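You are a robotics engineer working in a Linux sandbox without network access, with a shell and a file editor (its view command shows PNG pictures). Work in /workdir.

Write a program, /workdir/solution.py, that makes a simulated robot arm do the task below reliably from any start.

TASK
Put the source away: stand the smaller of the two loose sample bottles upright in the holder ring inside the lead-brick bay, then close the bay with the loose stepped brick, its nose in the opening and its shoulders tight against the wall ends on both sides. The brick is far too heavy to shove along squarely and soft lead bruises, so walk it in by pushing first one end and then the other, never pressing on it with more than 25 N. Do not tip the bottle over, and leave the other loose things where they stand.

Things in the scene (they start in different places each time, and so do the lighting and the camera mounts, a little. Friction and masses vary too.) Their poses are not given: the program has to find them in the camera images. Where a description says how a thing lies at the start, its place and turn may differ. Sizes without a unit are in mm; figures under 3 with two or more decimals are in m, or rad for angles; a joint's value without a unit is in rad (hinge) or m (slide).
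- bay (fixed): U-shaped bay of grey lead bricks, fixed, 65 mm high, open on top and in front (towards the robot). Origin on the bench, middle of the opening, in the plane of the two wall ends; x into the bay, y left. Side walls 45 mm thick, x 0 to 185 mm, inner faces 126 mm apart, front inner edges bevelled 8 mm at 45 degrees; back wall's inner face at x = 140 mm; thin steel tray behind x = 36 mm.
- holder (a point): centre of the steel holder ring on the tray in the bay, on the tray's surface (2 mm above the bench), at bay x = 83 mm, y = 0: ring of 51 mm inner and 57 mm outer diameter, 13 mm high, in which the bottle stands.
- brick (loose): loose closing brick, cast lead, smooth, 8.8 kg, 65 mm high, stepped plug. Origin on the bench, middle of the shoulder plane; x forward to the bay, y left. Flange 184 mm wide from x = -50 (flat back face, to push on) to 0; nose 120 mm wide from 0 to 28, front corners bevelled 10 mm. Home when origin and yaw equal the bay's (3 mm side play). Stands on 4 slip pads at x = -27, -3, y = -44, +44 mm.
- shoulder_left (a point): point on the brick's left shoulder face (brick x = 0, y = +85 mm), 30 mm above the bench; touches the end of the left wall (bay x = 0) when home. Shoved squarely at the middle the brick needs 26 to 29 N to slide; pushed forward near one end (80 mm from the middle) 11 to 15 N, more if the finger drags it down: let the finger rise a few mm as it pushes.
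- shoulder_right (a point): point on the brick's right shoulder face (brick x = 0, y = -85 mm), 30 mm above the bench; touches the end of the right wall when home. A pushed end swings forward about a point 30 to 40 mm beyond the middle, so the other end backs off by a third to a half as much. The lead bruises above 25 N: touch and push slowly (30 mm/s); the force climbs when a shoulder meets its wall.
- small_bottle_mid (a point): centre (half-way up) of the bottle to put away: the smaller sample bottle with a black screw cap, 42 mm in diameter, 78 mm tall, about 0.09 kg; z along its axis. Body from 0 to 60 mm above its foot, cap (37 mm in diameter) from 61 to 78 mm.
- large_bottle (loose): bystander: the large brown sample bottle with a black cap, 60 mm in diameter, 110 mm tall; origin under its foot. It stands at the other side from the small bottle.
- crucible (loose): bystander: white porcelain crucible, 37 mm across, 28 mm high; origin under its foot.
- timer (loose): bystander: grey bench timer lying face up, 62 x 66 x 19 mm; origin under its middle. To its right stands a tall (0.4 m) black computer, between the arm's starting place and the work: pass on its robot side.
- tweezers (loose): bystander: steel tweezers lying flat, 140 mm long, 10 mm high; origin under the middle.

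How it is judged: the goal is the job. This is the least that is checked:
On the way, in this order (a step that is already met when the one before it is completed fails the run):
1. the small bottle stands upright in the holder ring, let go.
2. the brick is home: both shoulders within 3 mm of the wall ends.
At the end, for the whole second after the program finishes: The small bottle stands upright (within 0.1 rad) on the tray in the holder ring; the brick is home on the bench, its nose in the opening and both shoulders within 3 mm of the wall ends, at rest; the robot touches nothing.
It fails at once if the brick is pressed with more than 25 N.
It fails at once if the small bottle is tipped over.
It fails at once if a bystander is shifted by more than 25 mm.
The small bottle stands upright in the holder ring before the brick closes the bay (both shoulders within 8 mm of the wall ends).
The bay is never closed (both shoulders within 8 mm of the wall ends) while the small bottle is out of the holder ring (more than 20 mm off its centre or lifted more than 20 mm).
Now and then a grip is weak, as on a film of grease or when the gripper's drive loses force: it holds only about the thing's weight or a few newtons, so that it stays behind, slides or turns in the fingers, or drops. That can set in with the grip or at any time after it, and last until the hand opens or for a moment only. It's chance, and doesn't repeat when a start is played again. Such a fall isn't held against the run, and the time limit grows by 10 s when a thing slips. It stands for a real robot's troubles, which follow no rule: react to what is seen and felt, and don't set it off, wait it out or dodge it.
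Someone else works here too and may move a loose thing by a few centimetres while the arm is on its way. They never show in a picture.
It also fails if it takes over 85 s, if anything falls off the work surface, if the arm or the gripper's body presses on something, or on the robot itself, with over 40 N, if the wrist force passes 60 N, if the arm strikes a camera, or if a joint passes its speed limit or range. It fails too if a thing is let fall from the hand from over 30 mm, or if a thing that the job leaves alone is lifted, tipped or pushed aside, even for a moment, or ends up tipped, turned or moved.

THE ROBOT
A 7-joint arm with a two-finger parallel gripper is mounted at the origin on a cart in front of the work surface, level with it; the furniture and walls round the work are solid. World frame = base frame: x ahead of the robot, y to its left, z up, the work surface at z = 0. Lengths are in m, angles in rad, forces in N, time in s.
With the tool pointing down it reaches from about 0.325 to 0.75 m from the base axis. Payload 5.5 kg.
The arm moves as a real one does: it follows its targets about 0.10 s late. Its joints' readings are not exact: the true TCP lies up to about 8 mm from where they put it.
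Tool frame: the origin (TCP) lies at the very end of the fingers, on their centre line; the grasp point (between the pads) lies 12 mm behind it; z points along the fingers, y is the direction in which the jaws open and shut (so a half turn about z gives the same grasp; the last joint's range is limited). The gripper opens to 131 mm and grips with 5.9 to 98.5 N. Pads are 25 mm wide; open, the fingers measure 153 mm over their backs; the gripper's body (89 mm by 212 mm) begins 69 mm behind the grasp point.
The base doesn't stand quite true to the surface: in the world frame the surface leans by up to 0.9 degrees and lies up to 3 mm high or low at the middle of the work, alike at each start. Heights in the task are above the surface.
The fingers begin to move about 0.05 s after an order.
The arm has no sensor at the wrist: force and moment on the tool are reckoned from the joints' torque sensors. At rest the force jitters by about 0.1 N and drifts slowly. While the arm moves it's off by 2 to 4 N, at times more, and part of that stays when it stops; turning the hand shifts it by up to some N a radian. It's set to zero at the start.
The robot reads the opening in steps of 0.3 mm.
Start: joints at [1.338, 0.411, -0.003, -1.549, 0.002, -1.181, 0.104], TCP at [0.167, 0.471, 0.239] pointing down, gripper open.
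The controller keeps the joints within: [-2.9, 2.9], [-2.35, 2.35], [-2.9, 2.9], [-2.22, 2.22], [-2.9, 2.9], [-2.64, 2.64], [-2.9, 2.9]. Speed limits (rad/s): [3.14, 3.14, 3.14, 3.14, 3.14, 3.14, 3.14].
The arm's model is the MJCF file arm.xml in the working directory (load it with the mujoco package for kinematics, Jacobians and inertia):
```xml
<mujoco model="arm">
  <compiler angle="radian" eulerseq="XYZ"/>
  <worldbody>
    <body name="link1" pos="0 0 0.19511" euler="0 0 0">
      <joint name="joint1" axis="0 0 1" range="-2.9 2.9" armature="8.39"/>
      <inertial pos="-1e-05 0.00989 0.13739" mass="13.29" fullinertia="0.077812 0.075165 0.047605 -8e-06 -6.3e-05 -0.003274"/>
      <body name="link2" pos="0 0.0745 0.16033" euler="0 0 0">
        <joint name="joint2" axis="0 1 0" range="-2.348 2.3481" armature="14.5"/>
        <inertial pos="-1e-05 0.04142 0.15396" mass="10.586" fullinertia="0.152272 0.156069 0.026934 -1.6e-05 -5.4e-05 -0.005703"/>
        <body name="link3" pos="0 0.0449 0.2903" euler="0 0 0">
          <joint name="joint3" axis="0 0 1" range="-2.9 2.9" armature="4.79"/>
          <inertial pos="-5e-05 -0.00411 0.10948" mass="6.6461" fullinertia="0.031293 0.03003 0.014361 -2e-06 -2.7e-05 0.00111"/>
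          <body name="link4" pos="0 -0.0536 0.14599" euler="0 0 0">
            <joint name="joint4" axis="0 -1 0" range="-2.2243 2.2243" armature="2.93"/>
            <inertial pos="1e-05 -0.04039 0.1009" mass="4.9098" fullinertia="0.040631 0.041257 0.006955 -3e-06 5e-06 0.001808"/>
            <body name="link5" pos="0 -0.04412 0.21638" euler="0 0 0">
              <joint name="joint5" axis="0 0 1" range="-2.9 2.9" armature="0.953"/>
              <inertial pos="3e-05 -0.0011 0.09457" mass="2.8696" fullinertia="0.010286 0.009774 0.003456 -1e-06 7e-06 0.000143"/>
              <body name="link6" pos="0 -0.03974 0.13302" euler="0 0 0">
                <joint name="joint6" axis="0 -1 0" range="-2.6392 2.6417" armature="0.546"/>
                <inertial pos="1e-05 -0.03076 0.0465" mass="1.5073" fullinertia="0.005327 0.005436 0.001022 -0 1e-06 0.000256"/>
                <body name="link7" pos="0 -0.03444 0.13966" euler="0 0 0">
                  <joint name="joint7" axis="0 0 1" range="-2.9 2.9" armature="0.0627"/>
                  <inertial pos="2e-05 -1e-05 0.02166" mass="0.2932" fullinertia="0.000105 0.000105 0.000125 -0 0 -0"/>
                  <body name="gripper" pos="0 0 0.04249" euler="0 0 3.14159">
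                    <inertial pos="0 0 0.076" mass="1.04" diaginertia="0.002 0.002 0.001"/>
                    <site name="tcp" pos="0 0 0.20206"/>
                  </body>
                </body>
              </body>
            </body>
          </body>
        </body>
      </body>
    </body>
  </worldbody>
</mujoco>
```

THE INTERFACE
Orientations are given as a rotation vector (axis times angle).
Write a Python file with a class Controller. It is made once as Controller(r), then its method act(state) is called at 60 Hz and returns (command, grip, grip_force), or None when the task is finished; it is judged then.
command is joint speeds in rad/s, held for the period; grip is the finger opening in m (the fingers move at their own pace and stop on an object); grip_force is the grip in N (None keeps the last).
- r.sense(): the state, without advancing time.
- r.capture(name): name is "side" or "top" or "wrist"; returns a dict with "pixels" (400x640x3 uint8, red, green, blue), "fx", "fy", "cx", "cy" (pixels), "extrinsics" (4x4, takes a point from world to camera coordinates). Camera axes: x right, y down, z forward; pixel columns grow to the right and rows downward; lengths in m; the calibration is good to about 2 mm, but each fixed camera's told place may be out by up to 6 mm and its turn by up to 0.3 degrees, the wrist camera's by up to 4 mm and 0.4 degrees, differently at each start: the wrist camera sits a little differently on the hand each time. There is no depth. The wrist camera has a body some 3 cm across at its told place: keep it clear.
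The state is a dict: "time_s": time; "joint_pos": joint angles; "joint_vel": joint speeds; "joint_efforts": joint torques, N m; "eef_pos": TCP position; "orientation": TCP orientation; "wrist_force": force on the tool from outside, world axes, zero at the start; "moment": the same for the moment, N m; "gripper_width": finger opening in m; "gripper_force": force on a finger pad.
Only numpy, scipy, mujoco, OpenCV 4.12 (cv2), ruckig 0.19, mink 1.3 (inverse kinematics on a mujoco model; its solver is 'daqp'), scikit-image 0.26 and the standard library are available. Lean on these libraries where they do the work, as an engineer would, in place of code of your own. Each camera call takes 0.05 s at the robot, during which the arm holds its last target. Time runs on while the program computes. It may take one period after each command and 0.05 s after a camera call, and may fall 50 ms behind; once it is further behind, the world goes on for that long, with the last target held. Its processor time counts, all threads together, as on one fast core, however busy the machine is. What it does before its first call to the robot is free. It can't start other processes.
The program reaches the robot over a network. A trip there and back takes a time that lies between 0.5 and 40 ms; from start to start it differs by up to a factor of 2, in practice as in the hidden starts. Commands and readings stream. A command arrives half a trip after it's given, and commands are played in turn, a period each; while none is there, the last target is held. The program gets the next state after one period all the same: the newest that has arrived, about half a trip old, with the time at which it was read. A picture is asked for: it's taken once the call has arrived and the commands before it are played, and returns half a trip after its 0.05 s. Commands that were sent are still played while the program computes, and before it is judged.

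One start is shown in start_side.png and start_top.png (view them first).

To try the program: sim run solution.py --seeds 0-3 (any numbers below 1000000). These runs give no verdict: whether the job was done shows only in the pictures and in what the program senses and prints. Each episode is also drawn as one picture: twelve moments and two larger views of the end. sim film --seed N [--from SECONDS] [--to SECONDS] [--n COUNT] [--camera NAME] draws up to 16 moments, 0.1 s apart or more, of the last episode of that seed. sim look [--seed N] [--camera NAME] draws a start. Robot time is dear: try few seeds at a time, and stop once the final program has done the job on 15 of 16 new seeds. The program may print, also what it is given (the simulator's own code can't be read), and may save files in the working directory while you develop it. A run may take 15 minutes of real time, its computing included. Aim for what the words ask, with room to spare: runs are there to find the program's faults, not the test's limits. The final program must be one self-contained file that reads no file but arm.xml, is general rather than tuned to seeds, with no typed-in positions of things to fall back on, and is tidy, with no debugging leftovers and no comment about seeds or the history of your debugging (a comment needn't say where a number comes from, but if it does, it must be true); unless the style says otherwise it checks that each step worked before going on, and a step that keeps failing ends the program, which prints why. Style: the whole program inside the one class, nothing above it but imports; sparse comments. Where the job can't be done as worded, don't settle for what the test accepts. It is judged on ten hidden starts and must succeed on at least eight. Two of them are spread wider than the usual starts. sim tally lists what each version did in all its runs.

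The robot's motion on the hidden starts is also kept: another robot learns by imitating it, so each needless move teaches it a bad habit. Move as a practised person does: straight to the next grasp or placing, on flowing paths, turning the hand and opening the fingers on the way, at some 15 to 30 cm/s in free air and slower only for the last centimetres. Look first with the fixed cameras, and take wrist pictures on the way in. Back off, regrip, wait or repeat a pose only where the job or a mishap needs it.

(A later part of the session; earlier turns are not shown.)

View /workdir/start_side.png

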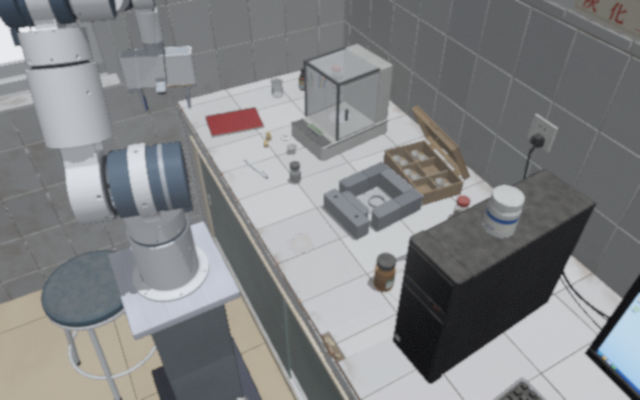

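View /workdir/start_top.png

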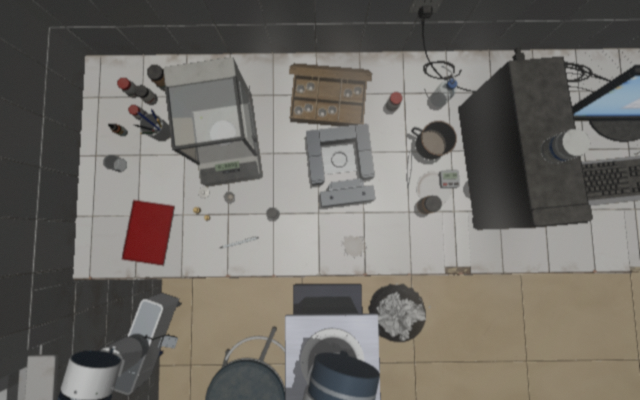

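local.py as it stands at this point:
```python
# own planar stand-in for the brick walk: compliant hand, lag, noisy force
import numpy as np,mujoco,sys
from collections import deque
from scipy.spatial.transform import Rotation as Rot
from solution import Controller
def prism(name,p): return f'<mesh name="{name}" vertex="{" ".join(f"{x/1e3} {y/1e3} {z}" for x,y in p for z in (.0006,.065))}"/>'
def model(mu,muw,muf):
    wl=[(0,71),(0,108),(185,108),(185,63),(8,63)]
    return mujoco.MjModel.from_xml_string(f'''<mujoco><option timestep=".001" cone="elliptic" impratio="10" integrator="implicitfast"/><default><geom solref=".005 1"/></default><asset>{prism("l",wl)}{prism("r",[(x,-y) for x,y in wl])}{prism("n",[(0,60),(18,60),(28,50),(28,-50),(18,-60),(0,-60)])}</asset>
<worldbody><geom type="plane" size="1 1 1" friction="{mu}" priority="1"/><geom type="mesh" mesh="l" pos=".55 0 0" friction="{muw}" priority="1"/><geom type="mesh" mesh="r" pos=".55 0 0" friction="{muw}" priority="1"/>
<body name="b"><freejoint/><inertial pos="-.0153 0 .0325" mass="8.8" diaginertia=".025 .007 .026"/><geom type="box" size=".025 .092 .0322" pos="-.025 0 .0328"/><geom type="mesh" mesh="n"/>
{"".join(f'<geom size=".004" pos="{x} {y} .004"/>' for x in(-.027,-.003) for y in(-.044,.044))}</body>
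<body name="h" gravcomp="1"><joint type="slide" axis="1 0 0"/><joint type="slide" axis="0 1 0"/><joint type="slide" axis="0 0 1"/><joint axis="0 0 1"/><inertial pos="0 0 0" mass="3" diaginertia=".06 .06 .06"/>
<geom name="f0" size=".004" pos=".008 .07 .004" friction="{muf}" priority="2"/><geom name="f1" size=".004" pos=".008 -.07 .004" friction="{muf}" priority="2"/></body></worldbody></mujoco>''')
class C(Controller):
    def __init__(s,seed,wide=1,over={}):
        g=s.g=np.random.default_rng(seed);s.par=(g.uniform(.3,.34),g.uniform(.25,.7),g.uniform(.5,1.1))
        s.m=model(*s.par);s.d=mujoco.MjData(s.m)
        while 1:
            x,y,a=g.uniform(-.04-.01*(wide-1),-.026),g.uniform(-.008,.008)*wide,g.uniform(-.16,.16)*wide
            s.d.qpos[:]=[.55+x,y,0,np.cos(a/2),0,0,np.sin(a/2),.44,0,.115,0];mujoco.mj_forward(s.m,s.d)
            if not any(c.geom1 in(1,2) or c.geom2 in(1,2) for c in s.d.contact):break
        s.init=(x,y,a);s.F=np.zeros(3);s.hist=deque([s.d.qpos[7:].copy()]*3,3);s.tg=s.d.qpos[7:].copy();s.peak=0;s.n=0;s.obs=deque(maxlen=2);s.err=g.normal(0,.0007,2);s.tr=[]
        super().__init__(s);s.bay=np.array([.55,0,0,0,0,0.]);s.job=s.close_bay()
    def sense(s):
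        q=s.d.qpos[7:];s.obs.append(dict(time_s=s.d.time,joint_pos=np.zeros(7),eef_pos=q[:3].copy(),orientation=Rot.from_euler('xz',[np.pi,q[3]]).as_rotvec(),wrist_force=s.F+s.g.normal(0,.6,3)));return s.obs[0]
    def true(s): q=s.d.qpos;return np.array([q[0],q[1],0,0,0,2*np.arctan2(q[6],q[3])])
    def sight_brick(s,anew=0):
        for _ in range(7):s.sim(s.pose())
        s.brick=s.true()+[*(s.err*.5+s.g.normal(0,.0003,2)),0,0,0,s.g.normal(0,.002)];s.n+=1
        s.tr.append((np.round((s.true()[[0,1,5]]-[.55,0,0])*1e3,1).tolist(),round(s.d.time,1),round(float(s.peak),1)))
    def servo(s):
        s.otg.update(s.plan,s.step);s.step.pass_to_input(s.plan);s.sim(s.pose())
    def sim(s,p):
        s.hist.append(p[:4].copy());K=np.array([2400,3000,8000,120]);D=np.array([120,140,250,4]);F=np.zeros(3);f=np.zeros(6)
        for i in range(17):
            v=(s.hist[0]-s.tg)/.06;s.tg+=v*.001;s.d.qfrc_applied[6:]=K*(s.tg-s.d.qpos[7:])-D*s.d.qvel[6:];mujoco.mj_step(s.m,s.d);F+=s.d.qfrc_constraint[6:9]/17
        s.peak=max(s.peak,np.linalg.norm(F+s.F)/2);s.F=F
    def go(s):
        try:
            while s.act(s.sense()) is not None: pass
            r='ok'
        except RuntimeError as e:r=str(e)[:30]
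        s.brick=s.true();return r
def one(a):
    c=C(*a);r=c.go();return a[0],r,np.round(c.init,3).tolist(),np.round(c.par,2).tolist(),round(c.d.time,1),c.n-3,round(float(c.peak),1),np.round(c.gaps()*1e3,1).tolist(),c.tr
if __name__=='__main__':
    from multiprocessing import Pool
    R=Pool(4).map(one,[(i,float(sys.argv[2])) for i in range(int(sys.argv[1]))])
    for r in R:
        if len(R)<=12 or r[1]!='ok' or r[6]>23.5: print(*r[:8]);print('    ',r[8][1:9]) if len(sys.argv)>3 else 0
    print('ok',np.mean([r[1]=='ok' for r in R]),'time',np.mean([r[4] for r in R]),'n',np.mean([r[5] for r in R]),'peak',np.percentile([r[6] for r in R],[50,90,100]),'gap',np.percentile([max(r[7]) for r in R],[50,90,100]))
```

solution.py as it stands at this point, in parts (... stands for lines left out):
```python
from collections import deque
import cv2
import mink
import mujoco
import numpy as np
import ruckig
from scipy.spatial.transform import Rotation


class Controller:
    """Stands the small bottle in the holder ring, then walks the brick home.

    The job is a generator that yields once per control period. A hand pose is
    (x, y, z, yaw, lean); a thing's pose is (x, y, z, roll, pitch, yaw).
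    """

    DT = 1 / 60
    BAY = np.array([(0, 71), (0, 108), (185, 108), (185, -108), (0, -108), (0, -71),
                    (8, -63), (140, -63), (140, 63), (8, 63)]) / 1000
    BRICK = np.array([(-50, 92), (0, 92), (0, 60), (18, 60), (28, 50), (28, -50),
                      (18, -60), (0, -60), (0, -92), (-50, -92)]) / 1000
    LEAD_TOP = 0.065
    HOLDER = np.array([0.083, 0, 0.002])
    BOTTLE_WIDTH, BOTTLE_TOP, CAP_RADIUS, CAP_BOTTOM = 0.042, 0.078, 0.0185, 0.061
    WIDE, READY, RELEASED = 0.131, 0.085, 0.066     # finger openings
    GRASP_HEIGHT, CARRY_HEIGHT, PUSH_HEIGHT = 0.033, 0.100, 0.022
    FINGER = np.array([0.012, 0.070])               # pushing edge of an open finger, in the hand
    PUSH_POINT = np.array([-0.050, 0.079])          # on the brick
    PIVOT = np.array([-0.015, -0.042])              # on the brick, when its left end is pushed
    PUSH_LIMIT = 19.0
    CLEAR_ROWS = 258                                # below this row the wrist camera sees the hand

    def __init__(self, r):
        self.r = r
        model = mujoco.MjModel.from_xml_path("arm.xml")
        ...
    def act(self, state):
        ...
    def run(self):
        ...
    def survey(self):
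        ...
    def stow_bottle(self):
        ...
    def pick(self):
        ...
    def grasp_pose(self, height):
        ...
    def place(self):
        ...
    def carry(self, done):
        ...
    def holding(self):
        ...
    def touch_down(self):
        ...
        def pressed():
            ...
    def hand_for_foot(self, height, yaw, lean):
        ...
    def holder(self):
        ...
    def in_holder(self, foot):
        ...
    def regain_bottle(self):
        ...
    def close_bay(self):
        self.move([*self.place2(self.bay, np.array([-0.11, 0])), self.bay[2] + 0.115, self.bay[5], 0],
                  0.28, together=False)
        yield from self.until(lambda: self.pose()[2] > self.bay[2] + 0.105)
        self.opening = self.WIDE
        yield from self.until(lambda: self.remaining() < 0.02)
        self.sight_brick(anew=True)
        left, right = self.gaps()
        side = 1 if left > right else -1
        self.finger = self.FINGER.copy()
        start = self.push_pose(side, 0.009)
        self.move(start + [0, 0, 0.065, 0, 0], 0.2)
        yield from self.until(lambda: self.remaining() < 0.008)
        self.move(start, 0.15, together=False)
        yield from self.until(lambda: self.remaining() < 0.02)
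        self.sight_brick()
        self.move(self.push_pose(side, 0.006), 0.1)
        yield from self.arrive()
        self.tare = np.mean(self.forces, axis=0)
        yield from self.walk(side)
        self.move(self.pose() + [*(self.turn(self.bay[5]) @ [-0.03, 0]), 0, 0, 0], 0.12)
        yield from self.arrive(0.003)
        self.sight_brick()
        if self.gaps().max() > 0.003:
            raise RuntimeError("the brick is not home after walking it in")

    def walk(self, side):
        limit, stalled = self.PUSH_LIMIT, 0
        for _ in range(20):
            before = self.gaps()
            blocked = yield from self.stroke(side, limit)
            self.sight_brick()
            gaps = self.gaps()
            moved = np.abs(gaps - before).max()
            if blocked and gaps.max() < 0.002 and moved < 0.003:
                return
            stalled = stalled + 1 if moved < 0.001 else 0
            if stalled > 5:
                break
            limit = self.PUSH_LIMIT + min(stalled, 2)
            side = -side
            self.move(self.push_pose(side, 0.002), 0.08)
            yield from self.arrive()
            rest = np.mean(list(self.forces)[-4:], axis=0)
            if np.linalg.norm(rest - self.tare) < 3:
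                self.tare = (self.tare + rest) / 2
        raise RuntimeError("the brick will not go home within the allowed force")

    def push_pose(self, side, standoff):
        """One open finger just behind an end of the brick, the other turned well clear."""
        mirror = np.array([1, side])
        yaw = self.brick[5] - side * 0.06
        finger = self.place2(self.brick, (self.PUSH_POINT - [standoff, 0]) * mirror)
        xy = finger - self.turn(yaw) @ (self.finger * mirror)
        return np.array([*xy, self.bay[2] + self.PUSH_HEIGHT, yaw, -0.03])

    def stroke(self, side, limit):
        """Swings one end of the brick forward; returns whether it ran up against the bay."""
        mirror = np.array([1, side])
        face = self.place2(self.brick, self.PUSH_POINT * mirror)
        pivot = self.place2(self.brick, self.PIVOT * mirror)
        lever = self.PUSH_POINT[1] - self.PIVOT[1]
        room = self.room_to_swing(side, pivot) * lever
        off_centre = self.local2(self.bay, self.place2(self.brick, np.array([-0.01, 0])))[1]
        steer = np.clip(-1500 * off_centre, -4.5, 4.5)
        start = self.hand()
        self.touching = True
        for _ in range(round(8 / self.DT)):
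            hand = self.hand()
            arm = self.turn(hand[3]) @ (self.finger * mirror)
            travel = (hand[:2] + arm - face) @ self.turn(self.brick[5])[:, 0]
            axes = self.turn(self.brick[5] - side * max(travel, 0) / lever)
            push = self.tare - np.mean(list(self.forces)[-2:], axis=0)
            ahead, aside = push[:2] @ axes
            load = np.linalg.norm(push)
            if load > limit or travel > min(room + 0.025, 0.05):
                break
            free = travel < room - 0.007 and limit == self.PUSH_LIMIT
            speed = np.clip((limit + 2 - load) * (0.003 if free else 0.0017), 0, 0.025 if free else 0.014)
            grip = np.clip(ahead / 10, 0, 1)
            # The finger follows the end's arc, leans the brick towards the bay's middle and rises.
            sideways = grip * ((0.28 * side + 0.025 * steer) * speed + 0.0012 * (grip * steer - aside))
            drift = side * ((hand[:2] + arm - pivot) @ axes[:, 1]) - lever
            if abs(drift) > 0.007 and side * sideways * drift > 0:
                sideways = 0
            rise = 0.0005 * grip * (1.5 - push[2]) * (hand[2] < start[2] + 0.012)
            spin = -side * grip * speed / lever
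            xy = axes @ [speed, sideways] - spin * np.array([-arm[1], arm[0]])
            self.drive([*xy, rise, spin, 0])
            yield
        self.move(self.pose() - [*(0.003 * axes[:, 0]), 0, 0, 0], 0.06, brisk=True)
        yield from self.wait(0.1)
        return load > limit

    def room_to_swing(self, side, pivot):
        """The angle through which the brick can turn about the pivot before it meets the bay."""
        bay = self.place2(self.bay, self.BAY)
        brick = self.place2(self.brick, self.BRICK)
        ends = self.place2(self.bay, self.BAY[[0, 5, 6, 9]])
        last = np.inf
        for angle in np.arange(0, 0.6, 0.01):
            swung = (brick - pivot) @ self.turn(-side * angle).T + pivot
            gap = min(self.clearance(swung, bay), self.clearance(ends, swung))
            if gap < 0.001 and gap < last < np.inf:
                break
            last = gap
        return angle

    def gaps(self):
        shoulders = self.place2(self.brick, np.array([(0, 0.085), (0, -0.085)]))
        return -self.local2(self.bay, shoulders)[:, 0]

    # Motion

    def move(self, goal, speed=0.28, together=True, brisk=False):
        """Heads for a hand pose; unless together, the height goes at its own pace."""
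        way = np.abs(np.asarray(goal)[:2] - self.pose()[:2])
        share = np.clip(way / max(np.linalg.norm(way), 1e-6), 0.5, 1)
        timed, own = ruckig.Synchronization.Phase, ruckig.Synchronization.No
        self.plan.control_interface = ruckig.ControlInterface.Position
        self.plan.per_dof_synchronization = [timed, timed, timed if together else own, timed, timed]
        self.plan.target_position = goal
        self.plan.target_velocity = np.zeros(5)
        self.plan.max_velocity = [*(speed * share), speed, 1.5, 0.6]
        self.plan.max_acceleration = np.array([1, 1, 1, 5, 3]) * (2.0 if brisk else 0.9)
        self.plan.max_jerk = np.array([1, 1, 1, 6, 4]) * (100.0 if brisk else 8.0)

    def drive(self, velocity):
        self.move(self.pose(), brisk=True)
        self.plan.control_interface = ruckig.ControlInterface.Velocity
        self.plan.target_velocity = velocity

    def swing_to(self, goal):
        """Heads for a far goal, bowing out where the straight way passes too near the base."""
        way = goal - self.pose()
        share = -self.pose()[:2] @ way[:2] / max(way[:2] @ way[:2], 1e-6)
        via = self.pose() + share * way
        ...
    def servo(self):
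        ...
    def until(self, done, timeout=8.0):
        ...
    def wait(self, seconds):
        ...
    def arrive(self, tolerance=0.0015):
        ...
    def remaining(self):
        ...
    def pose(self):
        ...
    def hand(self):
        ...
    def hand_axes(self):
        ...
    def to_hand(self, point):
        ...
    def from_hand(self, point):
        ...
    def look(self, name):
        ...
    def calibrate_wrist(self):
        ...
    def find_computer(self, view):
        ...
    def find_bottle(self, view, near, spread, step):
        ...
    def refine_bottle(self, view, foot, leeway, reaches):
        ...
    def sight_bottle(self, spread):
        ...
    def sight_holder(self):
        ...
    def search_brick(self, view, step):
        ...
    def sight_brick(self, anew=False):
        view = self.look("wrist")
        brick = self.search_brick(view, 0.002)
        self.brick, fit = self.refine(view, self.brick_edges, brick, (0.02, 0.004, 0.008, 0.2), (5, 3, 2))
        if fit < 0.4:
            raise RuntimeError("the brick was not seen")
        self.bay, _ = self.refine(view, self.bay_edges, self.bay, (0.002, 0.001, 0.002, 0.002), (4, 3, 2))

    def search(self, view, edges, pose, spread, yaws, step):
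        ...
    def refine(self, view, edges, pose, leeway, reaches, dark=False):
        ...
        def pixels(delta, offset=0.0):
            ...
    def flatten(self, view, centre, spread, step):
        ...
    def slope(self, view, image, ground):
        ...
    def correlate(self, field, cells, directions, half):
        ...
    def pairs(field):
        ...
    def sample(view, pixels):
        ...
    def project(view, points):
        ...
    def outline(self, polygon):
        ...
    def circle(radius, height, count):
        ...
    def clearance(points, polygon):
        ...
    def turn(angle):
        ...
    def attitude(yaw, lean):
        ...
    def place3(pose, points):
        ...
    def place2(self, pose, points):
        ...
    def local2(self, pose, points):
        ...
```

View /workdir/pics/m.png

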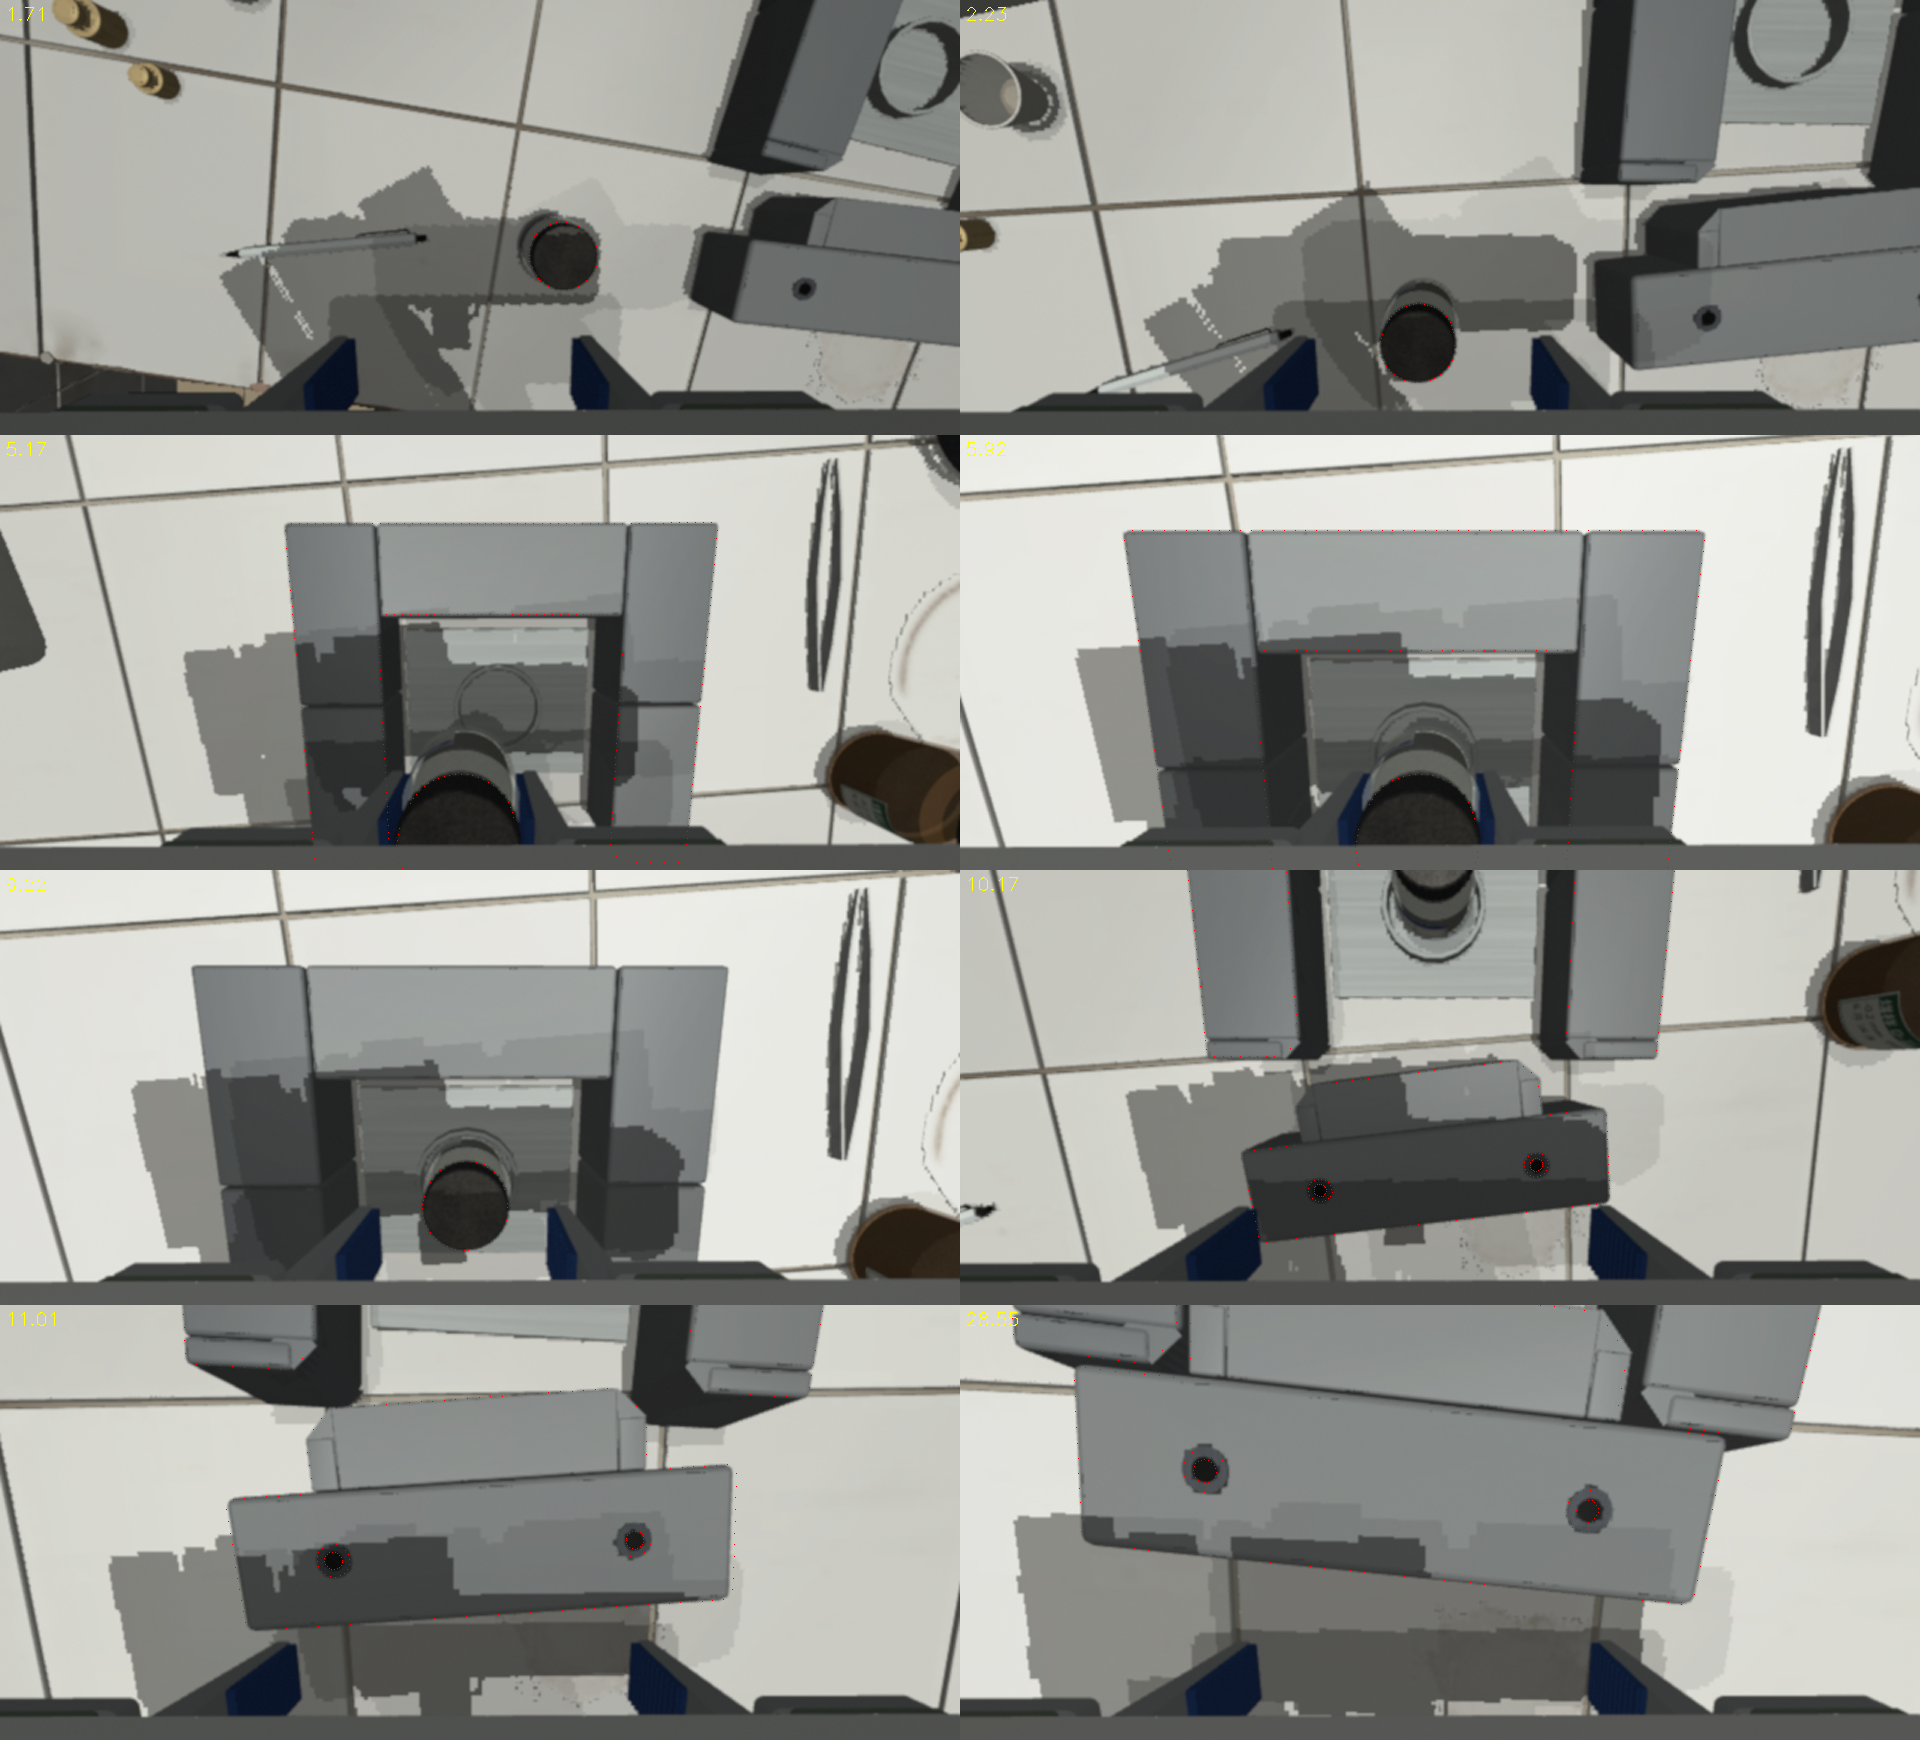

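```bash
cd /workdir; cat > capcal.py <<'E'
import sys,pickle,cv2,numpy as np
from solution import Controller as C
np.set_printoptions(precision=1,suppress=True,linewidth=200)
L,V=pickle.load(open(sys.argv[1],'rb'));c=C.__new__(C)
W=[v for v in V if v['name']=='wrist'][1:6]
for v in W:v['view']['log']=np.log(cv2.cvtColor(v['view']['pixels'],cv2.COLOR_RGB2GRAY).astype('f4')+10)
for r in (.0185,.018,.0177,.0174):
  c.CAP_RADIUS=r;o=[]
  for v in W:
    p,f=c.refine_bottle(v['view'],v['fits'][-1][1][:3],.03,(5,3,2,2));o.append(np.r_[p*1e3,f])
  print(r,*o)
ims=[]
for v in W:
    u=C.project(v['view'],v['fits'][-1][1][:3]+[0,0,.07]);ims.append(cv2.resize(np.clip(cv2.getRectSubPix(v['view']['pixels'],(120,120),tuple(u))[...,::-1]*2.,0,255).astype('u1'),None,fx=5,fy=5,interpolation=cv2.INTER_CUBIC))
cv2.imwrite('pics/m.png',np.hstack([ims[1],ims[3],ims[4]]))
E
python capcal.py d/run_488_1417.pk
```

View /workdir/pics/m.png

```text
0.0185 [420.6 168.4 -11.7   1. ] [418.3 172.5 -12.5   1. ] [560.2 -19.7 112.6   1. ] [575.2 -40.1  48.    1. ] [572.5 -37.9  -9.    1. ]
0.018 [421.3 169.6  -4.7   1. ] [420.1 172.   -6.8   1. ] [561.9 -20.1 116.5   1. ] [576.9 -40.5  51.7   1. ] [574.  -38.2  -4.1   1. ]
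0.0177 [421.7 170.3  -0.6   1. ] [421.3 171.7  -3.2   1. ] [563.1 -20.3 119.3   1. ] [577.8 -40.6  53.6   1. ] [575.  -38.4  -1.    1. ]
0.0174 [422.2 171.1   3.7   1. ] [422.3 171.5   0.1   1. ] [564.  -20.5 121.4   1. ] [578.9 -40.9  56.4   1. ] [575.9 -38.6   1.9   0.9]
```

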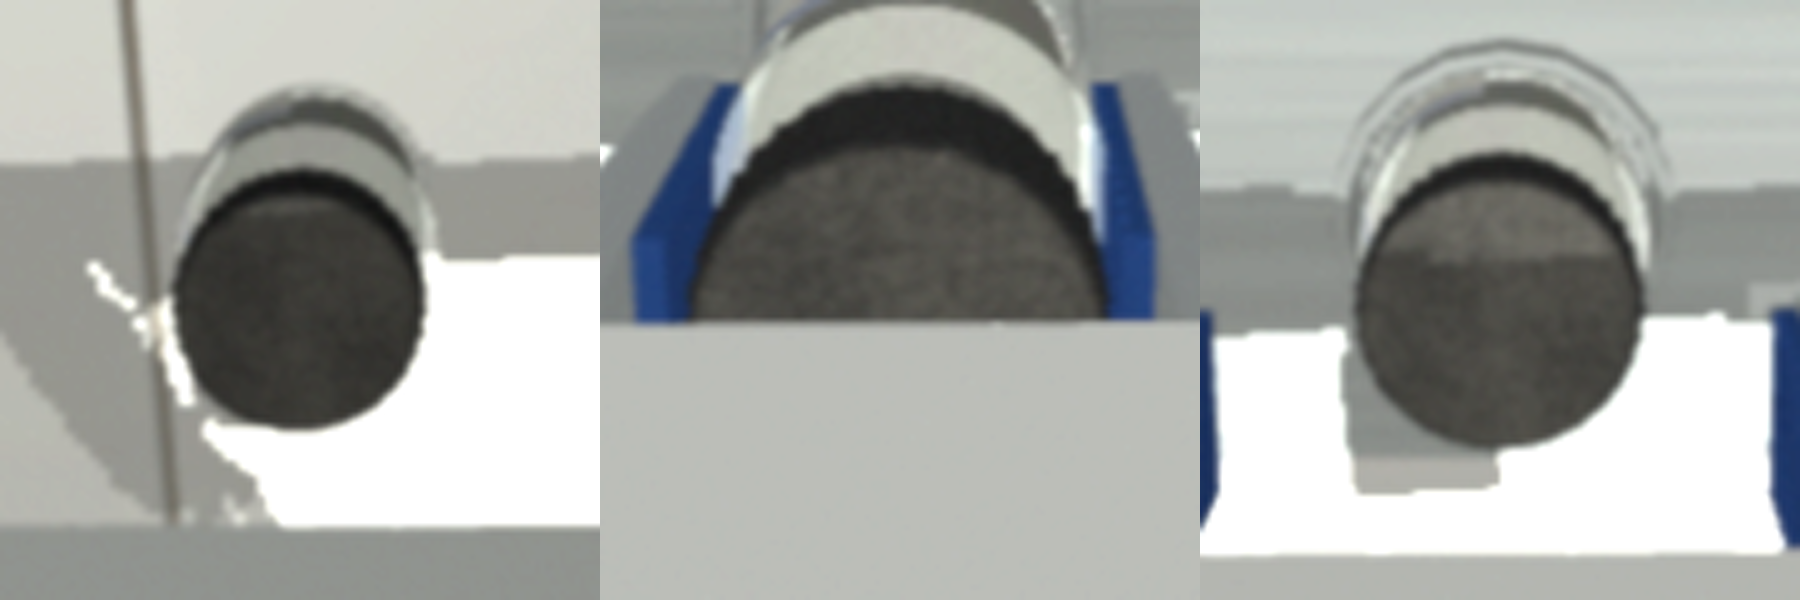

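```bash
cd /workdir; python - <<'E'
s=open('solution.py').read()
a=s.index("    def walk(self, side):");b=s.index("    def gaps(self):")
s=s[:a]+'''    def walk(self, side):
        stalled = 0
        for _ in range(24):
            before = self.gaps()
            blocked = yield from self.stroke(side, self.PUSH_LIMIT + min(stalled, 2))
            self.sight_brick()
            gaps = self.gaps()
            moved = np.abs(gaps - before).max()
            if blocked and gaps.max() < 0.002 and moved < 0.003:
                return
            stalled = stalled + 1 if moved < 0.001 else 0
            if stalled > 5:
                break
            side = -side
            self.move(self.push_pose(side, 0.002), 0.08)
            yield from self.arrive()
            rest = np.mean(list(self.forces)[-4:], axis=0)
            if self.state["gripper_force"] < 0.3 and np.linalg.norm(rest - self.tare) < 5:
                self.tare = (self.tare + rest) / 2
        raise RuntimeError("the brick will not go home within the allowed force")

    def push_pose(self, side, standoff):
        """One open finger just behind an end of the brick, the other turned well clear."""
        mirror = np.array([1, side])
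        yaw = self.brick[5] - side * 0.06
        finger = self.place2(self.brick, (self.PUSH_POINT - [standoff, 0]) * mirror)
        xy = finger - self.turn(yaw) @ (self.FINGER * mirror)
        return np.array([*xy, self.bay[2] + self.PUSH_HEIGHT, yaw, -0.03])

    def stroke(self, side, limit):
        """Swings one end of the brick forward; returns whether it ran up against the bay."""
        mirror = np.array([1, side])
        steer, room, swing = self.plan_stroke(side)
        face = self.place2(self.brick, self.PUSH_POINT * mirror)
        pivot = self.place2(self.brick, self.PIVOT * mirror)
        setback, lever = (self.PIVOT - self.PUSH_POINT) * [1, -1]
        ceiling = self.hand()[2] + 0.012
        self.touching = True
        for _ in range(round(8 / self.DT)):
            hand = self.hand()
            arm = self.turn(hand[3]) @ (self.FINGER * mirror)
            angle = (hand[:2] + arm - face) @ self.turn(self.brick[5])[:, 0] / lever
            axes = self.turn(self.brick[5] - side * max(angle, 0))
            push = self.tare - np.mean(list(self.forces)[-2:], axis=0)
            ahead, aside = push[:2] @ axes
            # The pad force is the mean over both fingers, and only one of them touches.
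            load = max(np.linalg.norm(push), 2 * self.state["gripper_force"])
            if load > limit or angle > swing:
                break
            gain, top_speed = (0.003, 0.025) if angle < room - 0.06 else (0.0018, 0.015)
            speed = min(gain * (limit + 2 - load), top_speed)
            grip = np.clip(ahead / 10, 0, 1)
            # The finger follows the end's arc, leans the brick towards the bay's middle and rises.
            sideways = grip * (speed * (side * setback + steer * self.STEERING) / lever
                               + P['adm'] * (P['F'] * grip * steer - aside))
            drift = side * (hand[:2] + arm - pivot) @ axes[:, 1] - lever
            if abs(drift) > 0.008 and side * sideways * drift > 0:
                sideways = 0
            rise = 0.0005 * grip * (1.5 - push[2]) * (hand[2] < ceiling)
            spin = -side * grip * speed / lever
            xy = axes @ [speed, sideways] - spin * np.array([-arm[1], arm[0]])
            self.drive([*xy, rise, spin, 0])
            yield
        self.move(self.pose() - [*(0.003 * axes[:, 0]), 0, 0, 0], 0.06, brisk=True)
        yield from self.wait(0.1)
        return load > limit

    def plan_stroke(self, side):
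        """Returns the sideways lean (-1 to 1), the angle that is surely free and the angle to swing.

        A nose corner that lands on a wall's bevel wedges the brick, so a stroke is cut short
        where the next one could no longer bring its own corner in clear of the bevel.
        """
        start = np.array([*self.local2(self.bay, self.brick[:2]), self.brick[5] - self.bay[5]])
        steer, poses, snag = self.foresee(start, side)
        room = self.SWING_STEP * min(snag, len(poses) - 1)
        for index in range(len(poses) - 1, P['minsw'], -2):
            _, following, snag = self.foresee(poses[index], -side)
            if snag == len(following):
                if index < len(poses) - 1:
                    return steer, room, self.SWING_STEP * index
                break
        else:
            if len(poses) > P['minsw'] + 4:
                return steer, room, self.SWING_STEP * P['minsw']
        return steer, room, self.SWING_STEP * len(poses) + 0.15

    def foresee(self, start, side):
        """Lean, brick poses (x, y, yaw in the bay) up to the wall, and the first that meets a bevel."""
        angles = np.arange(0, 0.55, self.SWING_STEP)
        free = (-start[0] + side * self.BRICK[1, 1] * start[2]) / (self.BRICK[1, 1] - self.PIVOT[1])
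        off_centre = start[1] + self.PIVOT[0] * start[2]
        steer = np.clip(-off_centre / (self.STEERING * max(free, P['fr'])), -1, 1)
        yaws = start[2] - side * angles
        spin = np.exp(1j * yaws)
        pivot = complex(self.PIVOT[0] + side * steer * self.STEERING, side * self.PIVOT[1])
        origins = complex(*start[:2]) + pivot * (spin[0] - spin)
        shoulder, corner = (origins + complex(x, side * y) * spin for x, y in self.BRICK[[1, 3]])
        count = max(1, np.count_nonzero(shoulder.real < 0))
        depth, width = self.BAY[9]
        overlap = side * corner.imag - width - np.maximum(depth - corner.real, 0)
        snags = (overlap > -P['m']) & (corner.real < depth + P['d'])
        poses = np.column_stack([origins.real, origins.imag, yaws])[:count]
        return steer, poses, min(np.append(snags, True).argmax(), count)

'''+s[b:]
s=s.replace("PIVOT = np.array([-0.015, -0.042])              # on the brick, when its left end is pushed","PIVOT = np.array([-0.015, -0.035])              # on the brick, when its left end is pushed\n    STEERING = 0.011                                # how far a sideways lean shifts the pivot\n    SWING_STEP = 0.01")
s=s.replace("        self.finger = self.FINGER.copy()\n","")
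s=s.replace("class Controller:","P=dict(adm=.0012,F=5.5,minsw=6,fr=.15,m=.0015,d=.002)\nclass Controller:")
s=s.replace("0.042, 0.078, 0.0185, 0.061","0.042, 0.078, 0.0174, 0.061")
s=s.replace('''(0.02, 0.004, 0.008, 0.2), (5, 3, 2))''','''(0.02, 0.004, 0.008, 0.2), (8, 6, 4, 3, 2))''')
open('solution.py','w').write(s)
s=open('local.py').read()
s=s.replace("def model(mu,muw,muf):","def model(mu,muw,muf,imp):").replace('cone="elliptic" impratio="10"','cone="elliptic" impratio="{imp}"').replace('<geom solref=".005 1"/>','<geom solref=".01 1"/>').replace("g.uniform(.5,1.1))","g.uniform(.6,1.1),g.choice([1,3,10]))")
s=s.replace("wrist_force=s.F+","gripper_force=abs(s.F[0])*.45,wrist_force=s.F+")
s=s.replace("c=C(*a);","import solution,os;solution.P.update(eval('dict('+os.environ.get('P','')+')'));c=C(*a);")
s=s.replace("if len(R)<=12 or r[1]!='ok' or r[6]>23.5: print","if len(sys.argv)>3 and(len(R)<=12 or r[1]!='ok' or r[6]>23.5): print")
open('local.py','w').write(s)
E
export OMP_NUM_THREADS=1; python local.py 12 1 v;  python local.py 200 1; python local.py 200 1.5
```

```text
0 ok [-0.029, 0.007, 0.034] [0.33, 0.37, 0.62, 1.0] 30.5 15 22.6 [0.0, 0.6]
     [([-28.6, 6.6, 34.1], 1.0, 0.0), ([-18.8, 1.4, -205.7], 3.8, 19.9), ([-8.0, 2.9, 53.6], 6.3, 19.9), ([-7.7, 2.7, 45.4], 8.1, 20.4), ([-6.7, 2.7, 72.8], 10.0, 21.4), ([-6.6, 2.6, 69.4], 11.6, 21.4), ([-6.6, 2.6, 71.4], 13.3, 21.4), ([-6.5, 2.5, 67.4], 15.1, 22.2)]
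1 ok [-0.036, -0.001, 0.105] [0.32, 0.68, 0.67, 10.0] 14.1 5 20.5 [0.0, 0.7]
     [([-35.6, -1.2, 104.9], 1.0, 0.0), ([-21.8, -5.5, -239.7], 4.2, 19.8), ([-7.8, -1.1, 84.8], 7.6, 19.8), ([-2.9, -2.1, -32.1], 9.7, 20.2), ([-1.1, -1.3, 11.7], 11.7, 20.2), ([-0.4, -1.5, -4.3], 13.4, 20.5), ([-0.4, -1.4, -4.2], 14.1, 20.5)]
2 the brick will not go home wit [-0.032, 0.004, -0.1] [0.31, 0.38, 1.01, 3.0] 18.4 8 22.4 [14.9, 0.6]
     [([-31.6, 3.7, -99.9], 1.0, 0.0), ([-19.2, 6.9, 210.6], 4.0, 19.9), ([-10.6, 4.2, 15.2], 6.4, 21.6), ([-8.0, 4.3, 86.7], 8.3, 21.6), ([-7.9, 4.3, 85.2], 10.0, 21.6), ([-7.9, 4.3, 86.1], 11.6, 21.6), ([-7.9, 4.2, 84.3], 13.3, 21.9), ([-7.8, 4.2, 85.4], 15.0, 22.4)]
3 ok [-0.039, -0.001, -0.007] [0.3, 0.36, 1.0, 10.0] 14.5 5 20.9 [0.9, 0.0]
     [([-38.7, -1.1, -6.7], 1.0, 0.0), ([-26.8, 5.5, 295.6], 4.1, 20.4), ([-9.6, 1.4, -104.3], 7.7, 20.9), ([-3.6, 2.3, 39.4], 10.0, 20.9), ([-1.3, 1.4, -14.3], 12.0, 20.9), ([-0.5, 1.6, 5.3], 13.8, 20.9), ([-0.5, 1.6, 5.2], 14.5, 20.9)]
4 ok [-0.031, -0.002, 0.097] [0.34, 0.48, 1.09, 10.0] 13.5 5 20.4 [0.0, 0.7]
     [([-31.5, -2.0, 96.6], 1.0, 0.0), ([-19.3, -5.1, -211.6], 4.0, 19.8), ([-6.9, -1.0, 74.6], 7.1, 19.8), ([-2.6, -1.8, -28.3], 9.1, 20.2), ([-0.9, -1.1, 10.3], 11.1, 20.2), ([-0.3, -1.2, -3.8], 12.8, 20.4), ([-0.3, -1.2, -3.7], 13.5, 20.4)]
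5 ok [-0.039, -0.002, -0.029] [0.33, 0.61, 0.86, 3.0] 14.6 5 20.4 [0.9, 0.0]
     [([-39.2, -1.9, -29.3], 1.0, 0.0), ([-26.4, 4.4, 291.6], 4.1, 20.0), ([-9.5, 0.9, -104.0], 7.8, 20.1), ([-3.6, 2.0, 39.6], 10.0, 20.1), ([-1.3, 1.1, -14.3], 12.1, 20.4), ([-0.5, 1.2, 5.3], 13.9, 20.4), ([-0.5, 1.2, 5.3], 14.6, 20.4)]
6 ok [-0.026, 0.002, 0.056] [0.32, 0.4, 0.78, 3.0] 13.0 5 20.5 [0.0, 0.6]
     [([-26.2, 2.1, 55.8], 1.0, 0.0), ([-16.5, -2.7, -180.0], 3.8, 19.7), ([-6.0, -0.2, 65.7], 6.7, 20.5), ([-2.3, -1.0, -24.7], 8.6, 20.5), ([-0.8, -0.6, 9.0], 10.5, 20.5), ([-0.3, -0.8, -3.4], 12.3, 20.5), ([-0.3, -0.8, -3.3], 13.0, 20.5)]
7 the brick will not go home wit [-0.036, 0.006, -0.158] [0.33, 0.65, 0.99, 10.0] 18.8 8 22.9 [19.5, 0.8]
     [([-35.8, 6.0, -158.3], 1.0, 0.0), ([-20.7, 9.4, 226.7], 4.4, 20.0), ([-12.6, 7.2, 46.1], 6.9, 20.3), ([-10.2, 6.9, 111.2], 8.7, 20.3), ([-10.2, 6.9, 110.5], 10.4, 20.3), ([-10.2, 6.9, 110.7], 12.1, 22.0), ([-10.2, 6.9, 110.2], 13.8, 22.3), ([-10.1, 6.9, 110.6], 15.4, 22.9)]
8 ok [-0.028, -0.002, -0.02] [0.31, 0.69, 0.76, 3.0] 13.2 5 20.4 [0.6, 0.0]
     [([-27.8, -1.7, -19.9], 1.0, 0.0), ([-18.7, 2.6, 205.0], 3.6, 20.1), ([-6.8, -0.4, -74.3], 6.6, 20.4), ([-2.5, 0.6, 27.6], 8.7, 20.4), ([-0.9, 0.1, -10.1], 10.7, 20.4), ([-0.3, 0.2, 3.7], 12.5, 20.4), ([-0.3, 0.2, 3.6], 13.2, 20.4)]
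9 ok [-0.03, 0.007, 0.115] [0.33, 0.38, 0.9, 10.0] 14.2 5 20.6 [0.0, 0.6]
     [([-30.0, 6.6, 115.3], 1.0, 0.0), ([-17.2, 0.3, -188.6], 4.3, 20.1), ([-6.7, 1.9, 72.5], 7.2, 20.3), ([-2.4, 0.6, -26.3], 9.8, 20.3), ([-0.9, 0.9, 9.6], 11.8, 20.6), ([-0.3, 0.8, -3.5], 13.5, 20.6), ([-0.3, 0.8, -3.5], 14.2, 20.6)]
10 the brick will not go home wit [-0.033, -0.006, 0.06] [0.34, 0.34, 1.01, 3.0] 18.8 8 23.0 [0.7, 18.7]
     [([-32.8, -5.8, 60.5], 1.0, 0.0), ([-21.3, -9.2, -233.4], 4.0, 20.1), ([-12.4, -6.6, -34.9], 6.6, 20.2), ([-10.0, -6.7, -108.5], 8.5, 20.5), ([-9.9, -6.6, -106.7], 10.2, 20.5), ([-9.9, -6.6, -107.8], 11.9, 21.4), ([-9.8, -6.5, -105.7], 13.6, 22.2), ([-9.8, -6.5, -106.9], 15.4, 22.6)]
11 the brick will not go home wit [-0.038, 0.007, -0.137] [0.31, 0.47, 0.9, 10.0] 25.9 12 22.9 [21.8, 0.9]
     [([-37.9, 6.9, -137.5], 1.0, 0.0), ([-22.6, 10.9, 248.8], 4.4, 20.5), ([-13.9, 8.5, 53.2], 6.9, 20.5), ([-11.5, 8.3, 125.0], 8.8, 20.5), ([-11.5, 8.3, 124.4], 10.5, 20.5), ([-11.4, 8.2, 124.7], 12.2, 21.7), ([-11.4, 8.2, 124.0], 14.0, 22.3), ([-11.4, 8.2, 124.4], 15.6, 22.8)]
ok 0.6666666666666666 time 17.458333333333332 n 7.166666666666667 peak [20.75 22.9  23.  ] gap [ 0.8  19.42 21.8 ]
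ok 0.6 time 17.838 n 7.39 peak [20.75 22.81 23.2 ] gap [ 0.8  19.41 23.1 ]
ok 0.48 time 20.456999999999997 n 8.875 peak [22.2 22.8 23.5] gap [12.7  22.82 31.1 ]
```

```bash
cd /workdir; export OMP_NUM_THREADS=1; cat > piv.py <<'E'
import local,solution,numpy as np,mujoco
def pv(a,b):
    A,B=complex(*a[:2]),complex(*b[:2]);return (B-A)/(np.exp(1j*a[5])-np.exp(1j*b[5]))*1e3
for cone,imp,ns in((1,10,0),(1,1,0),(0,1,0),(0,10,0)):
 for F,adm in((5.5,.0012),(8,.0012),(5.5,.003)):
  o=[]
  for steer in(-1,0,1):
    solution.P.update(F=F,adm=adm)
    c=local.C(5);c.m.opt.cone=cone;c.m.opt.impratio=imp;c.d.qpos[:7]=[.5,0,0,1,0,0,0];c.brick=c.true();c.plan_stroke=lambda s:(steer,.5,.25);c.tare=np.zeros(3)
    def job():
        c.move(c.push_pose(1,.004));yield from c.arrive();yield from c.stroke(1,21);
    c.job=job();a=c.true();c.go();p=pv(a,c.true());o.append(f'({p.real:.0f},{p.imag:.0f}) {c.peak:.1f}')
  print(cone,imp,F,adm,o)
E
python piv.py
```

```text
1 10 5.5 0.0012 ['(-19,-43) 14.7', '(-13,-42) 12.5', '(-9,-40) 13.0']
1 10 8 0.0012 ['(-21,-43) 15.7', '(-13,-42) 12.5', '(-8,-39) 13.1']
1 10 5.5 0.003 ['(-20,-43) 15.7', '(-14,-42) 12.7', '(-9,-40) 12.9']
1 1 5.5 0.0012 ['(-18,-43) 14.1', '(-13,-42) 12.3', '(-9,-41) 12.3']
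1 1 8 0.0012 ['(-20,-43) 15.0', '(-13,-42) 12.3', '(-8,-40) 12.8']
1 1 5.5 0.003 ['(-19,-43) 15.1', '(-14,-42) 12.4', '(-9,-40) 12.7']
0 1 5.5 0.0012 ['(-18,-39) 13.9', '(-15,-38) 12.0', '(-12,-36) 12.0']
0 1 8 0.0012 ['(-19,-40) 14.4', '(-15,-38) 12.0', '(-11,-34) 11.8']
0 1 5.5 0.003 ['(-19,-40) 14.6', '(-16,-38) 12.2', '(-12,-34) 11.8']
0 10 5.5 0.0012 ['(-17,-39) 14.8', '(-15,-37) 12.8', '(-12,-34) 12.1']
0 10 8 0.0012 ['(-18,-40) 15.2', '(-15,-37) 12.8', '(-11,-31) 12.0']
0 10 5.5 0.003 ['(-19,-41) 15.0', '(-15,-38) 12.8', '(-11,-32) 12.2']
```

```bash
cd /workdir; python - <<'E'
s=open('solution.py').read()
s=s.replace('''            sideways = grip * (speed * (side * setback + steer * self.STEERING) / lever
                               + P['adm'] * (P['F'] * grip * steer - aside))
''','''            sideways = (grip * speed * (side * setback + steer * self.STEERING) / lever
                        + (1 - grip) * speed * steer * P['pre'] * (grip > 0.15)
                        + grip * P['adm'] * (P['F'] * grip * steer - aside))
''').replace("P=dict(","P=dict(pre=.5,")
open('solution.py','w').write(s)
E
cat > exp2tail.py <<'E'
Dev=Controller
class Controller(Dev):
    def stow_bottle(s):
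        yield from s.swing_to(np.array([*s.holder()[:2]-[.08,0],.14,s.bay[5],0]));yield from s.arrive()
        v=s.look('wrist');b=s.search(v,s.bay_edges,s.bay,.016,s.bay[5]+np.array([-.02,0,.02]),.002);s.bay,_=s.refine(v,s.bay_edges,b,(.02,.005,.008,.1),(5,3,2))
    def walk(s,side):
        e=s.local2(s.bay,s.place2(s.brick,np.array([-.015,0])))[1];sg=np.sign(e);print('e',e)
        for i,st in enumerate([sg,sg,0,0,sg,sg,-sg,-sg,-sg,-sg,-sg,-sg]):
            s.plan_stroke=lambda sd:(st,0.1,.15);a=s.brick.copy()
            yield from s.stroke(side,20 if i<8 else 21.5);s.sight_brick();b=s.brick
            p=(complex(*b[:2])-complex(*a[:2]))/(np.exp(1j*a[5])-np.exp(1j*b[5]))*1e3;print('   side',side,'steer',st,'pivot',round(p.real),round(p.imag),'want',-15+side*st*11)
            if s.gaps().max()<.012: raise RuntimeError('in')
            side=-side;s.move(s.push_pose(side,.002),.08);yield from s.arrive()
        raise RuntimeError('end')
E
cat solution.py devtail.py exp2tail.py > dev2.py; sim run dev2.py --seeds 0-1
```

```text
seed 0: ran (15.44 s, 0.07 s of it while the program computed)
  peaks (forces smoothed over 0.04 s; joint_speed as a share of its limit): {'wrist_N': 17.13, 'joint_speed': 0.28}
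  printed:
    0.00 survey bay [ 523.4    1.7    0.1    0.    -0.2 -125.3] bottle [ 574. -302.    0.] mount [1.6 1.6 0. ]
    3.45 brick [-28.6   6.4  83.3  -0.2] gaps [35.7 21.5] bay [ 518.3    7.5   -0.1 -116.8] [0.85, 0.82] 
    4.29 brick [-28.5   5.9  84.6   1.4] gaps [35.7 21.4] bay [ 518.     6.8   -0.4 -117.8] [0.73, 0.84] 
    e 0.004657189098170456
    6.43 brick [-23.6   3.9 -84.2   0.7] gaps [16.4 30.7] bay [ 518.     7.    -0.4 -118.8] [0.71, 0.8] side 1 [20] blocked False max 14.8 med [9.  1.7 0.3]
       side 1 steer 1.0 pivot -10 -29 want -4.0
    8.78 brick [-18.    8.1  82.2   0.8] gaps [25.  11.1] bay [ 518.3    6.8   -0.1 -119. ] [0.71, 0.87] side -1 [20] blocked False max 13.2 med [11.   2.   0.6]
       side -1 steer 1.0 pivot -24 35 want -26.0
    11.35 brick [ -12.9    3.2 -126.7    0.8] gaps [ 2.1 23.6] bay [ 518.1    7.1   -0.3 -118.9] [0.69, 0.79] side 1 [20] blocked False max 17.8 med [11.1 -1.1  0.5]
       side 1 steer 0 pivot -21 -24 want -15
    13.61 brick [-6.3  2.  13.9  0.7] gaps [7.4 5.1] bay [ 518.4    6.9    0.  -118.7] [0.68, 0.82] side -1 [20] blocked False max 15.3 med [12.  -1.5  0.9]
       side -1 steer 0 pivot 7 50 want -15
    Stopped: in.
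    d/run_518_2472.pk
seed 1: ran (20.72 s, 0.07 s of it while the program computed)
  peaks (forces smoothed over 0.04 s; joint_speed as a share of its limit): {'wrist_N': 22.01, 'joint_speed': 0.3}
  printed:
    0.00 survey bay [589.8 -54.9  -0.1   0.1   0.  104.1] bottle [522. 206.   0.] mount [-3.2  1.6  0. ]
    3.69 brick [-32.3  -1.5 -30.1  -0. ] gaps [29.7 34.8] bay [594.5 -56.4  -1.1 106.4] [0.84, 0.78] 
    4.53 brick [-32.5  -1.8 -31.3   1.1] gaps [29.8 35.1] bay [594.9 -57.   -0.9 105.7] [0.67, 0.88] 
    e -0.001306621221744106
    6.71 brick [-28.   -0.1 143.3   0.3] gaps [40.1 15.9] bay [595.2 -56.9  -0.6 105.2] [0.66, 0.94] side -1 [20] blocked False max 13.9 med [ 9.9 -1.1  1. ]
       side -1 steer -1.0 pivot -9 28 want -4.0
    9.07 brick [-21.6  -4.6 -31.9   0.5] gaps [18.9 24.4] bay [594.7 -56.7  -0.9 105. ] [0.65, 0.83] side 1 [20] blocked False max 14.5 med [12.7 -2.2  0.6]
       side 1 steer -1.0 pivot -26 -32 want -26.0
    11.32 brick [-17.1  -1.5 143.6   0.5] gaps [29.2  4.9] bay [595.2 -56.8  -0.7 105. ] [0.68, 0.91] side -1 [20] blocked False max 13.1 med [8.8 1.7 1.3]
       side -1 steer 0 pivot -15 30 want -15
    13.55 brick [-11.6  -4.2 -36.1   0.5] gaps [ 8.5 14.7] bay [594.7 -56.6  -0.9 105.3] [0.65, 0.79] side 1 [20] blocked False max 12.5 med [10.1  1.7  1.4]
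       side 1 steer 0 pivot -15 -27 want -15
    15.96 brick [ -8.4  -2.9 106.4   0.5] gaps [17.5 -0.6] bay [595.4 -56.7  -0.6 105.3] [0.64, 0.86] side -1 [20] blocked True max 22.3 med [ 9.4 -1.1  0.3]
       side -1 steer -1.0 pivot -6 27 want -4.0
    18.88 brick [ -1.9  -3.2 -28.3   0.8] gaps [-0.5  4.3] bay [594.8 -56.5  -0.8 105.1] [0.71, 0.74] side 1 [20] blocked True max 21.3 med [16.5 -2.9  0.6]
       side 1 steer -1.0 pivot -1 -44 want -26.0
    Stopped: in.
    d/run_595_2473.pk
seed 0 drawn, picture: /workdir/pics/film_16_0.png
seed 1 drawn, picture: /workdir/pics/film_16_1.png
2 run
```

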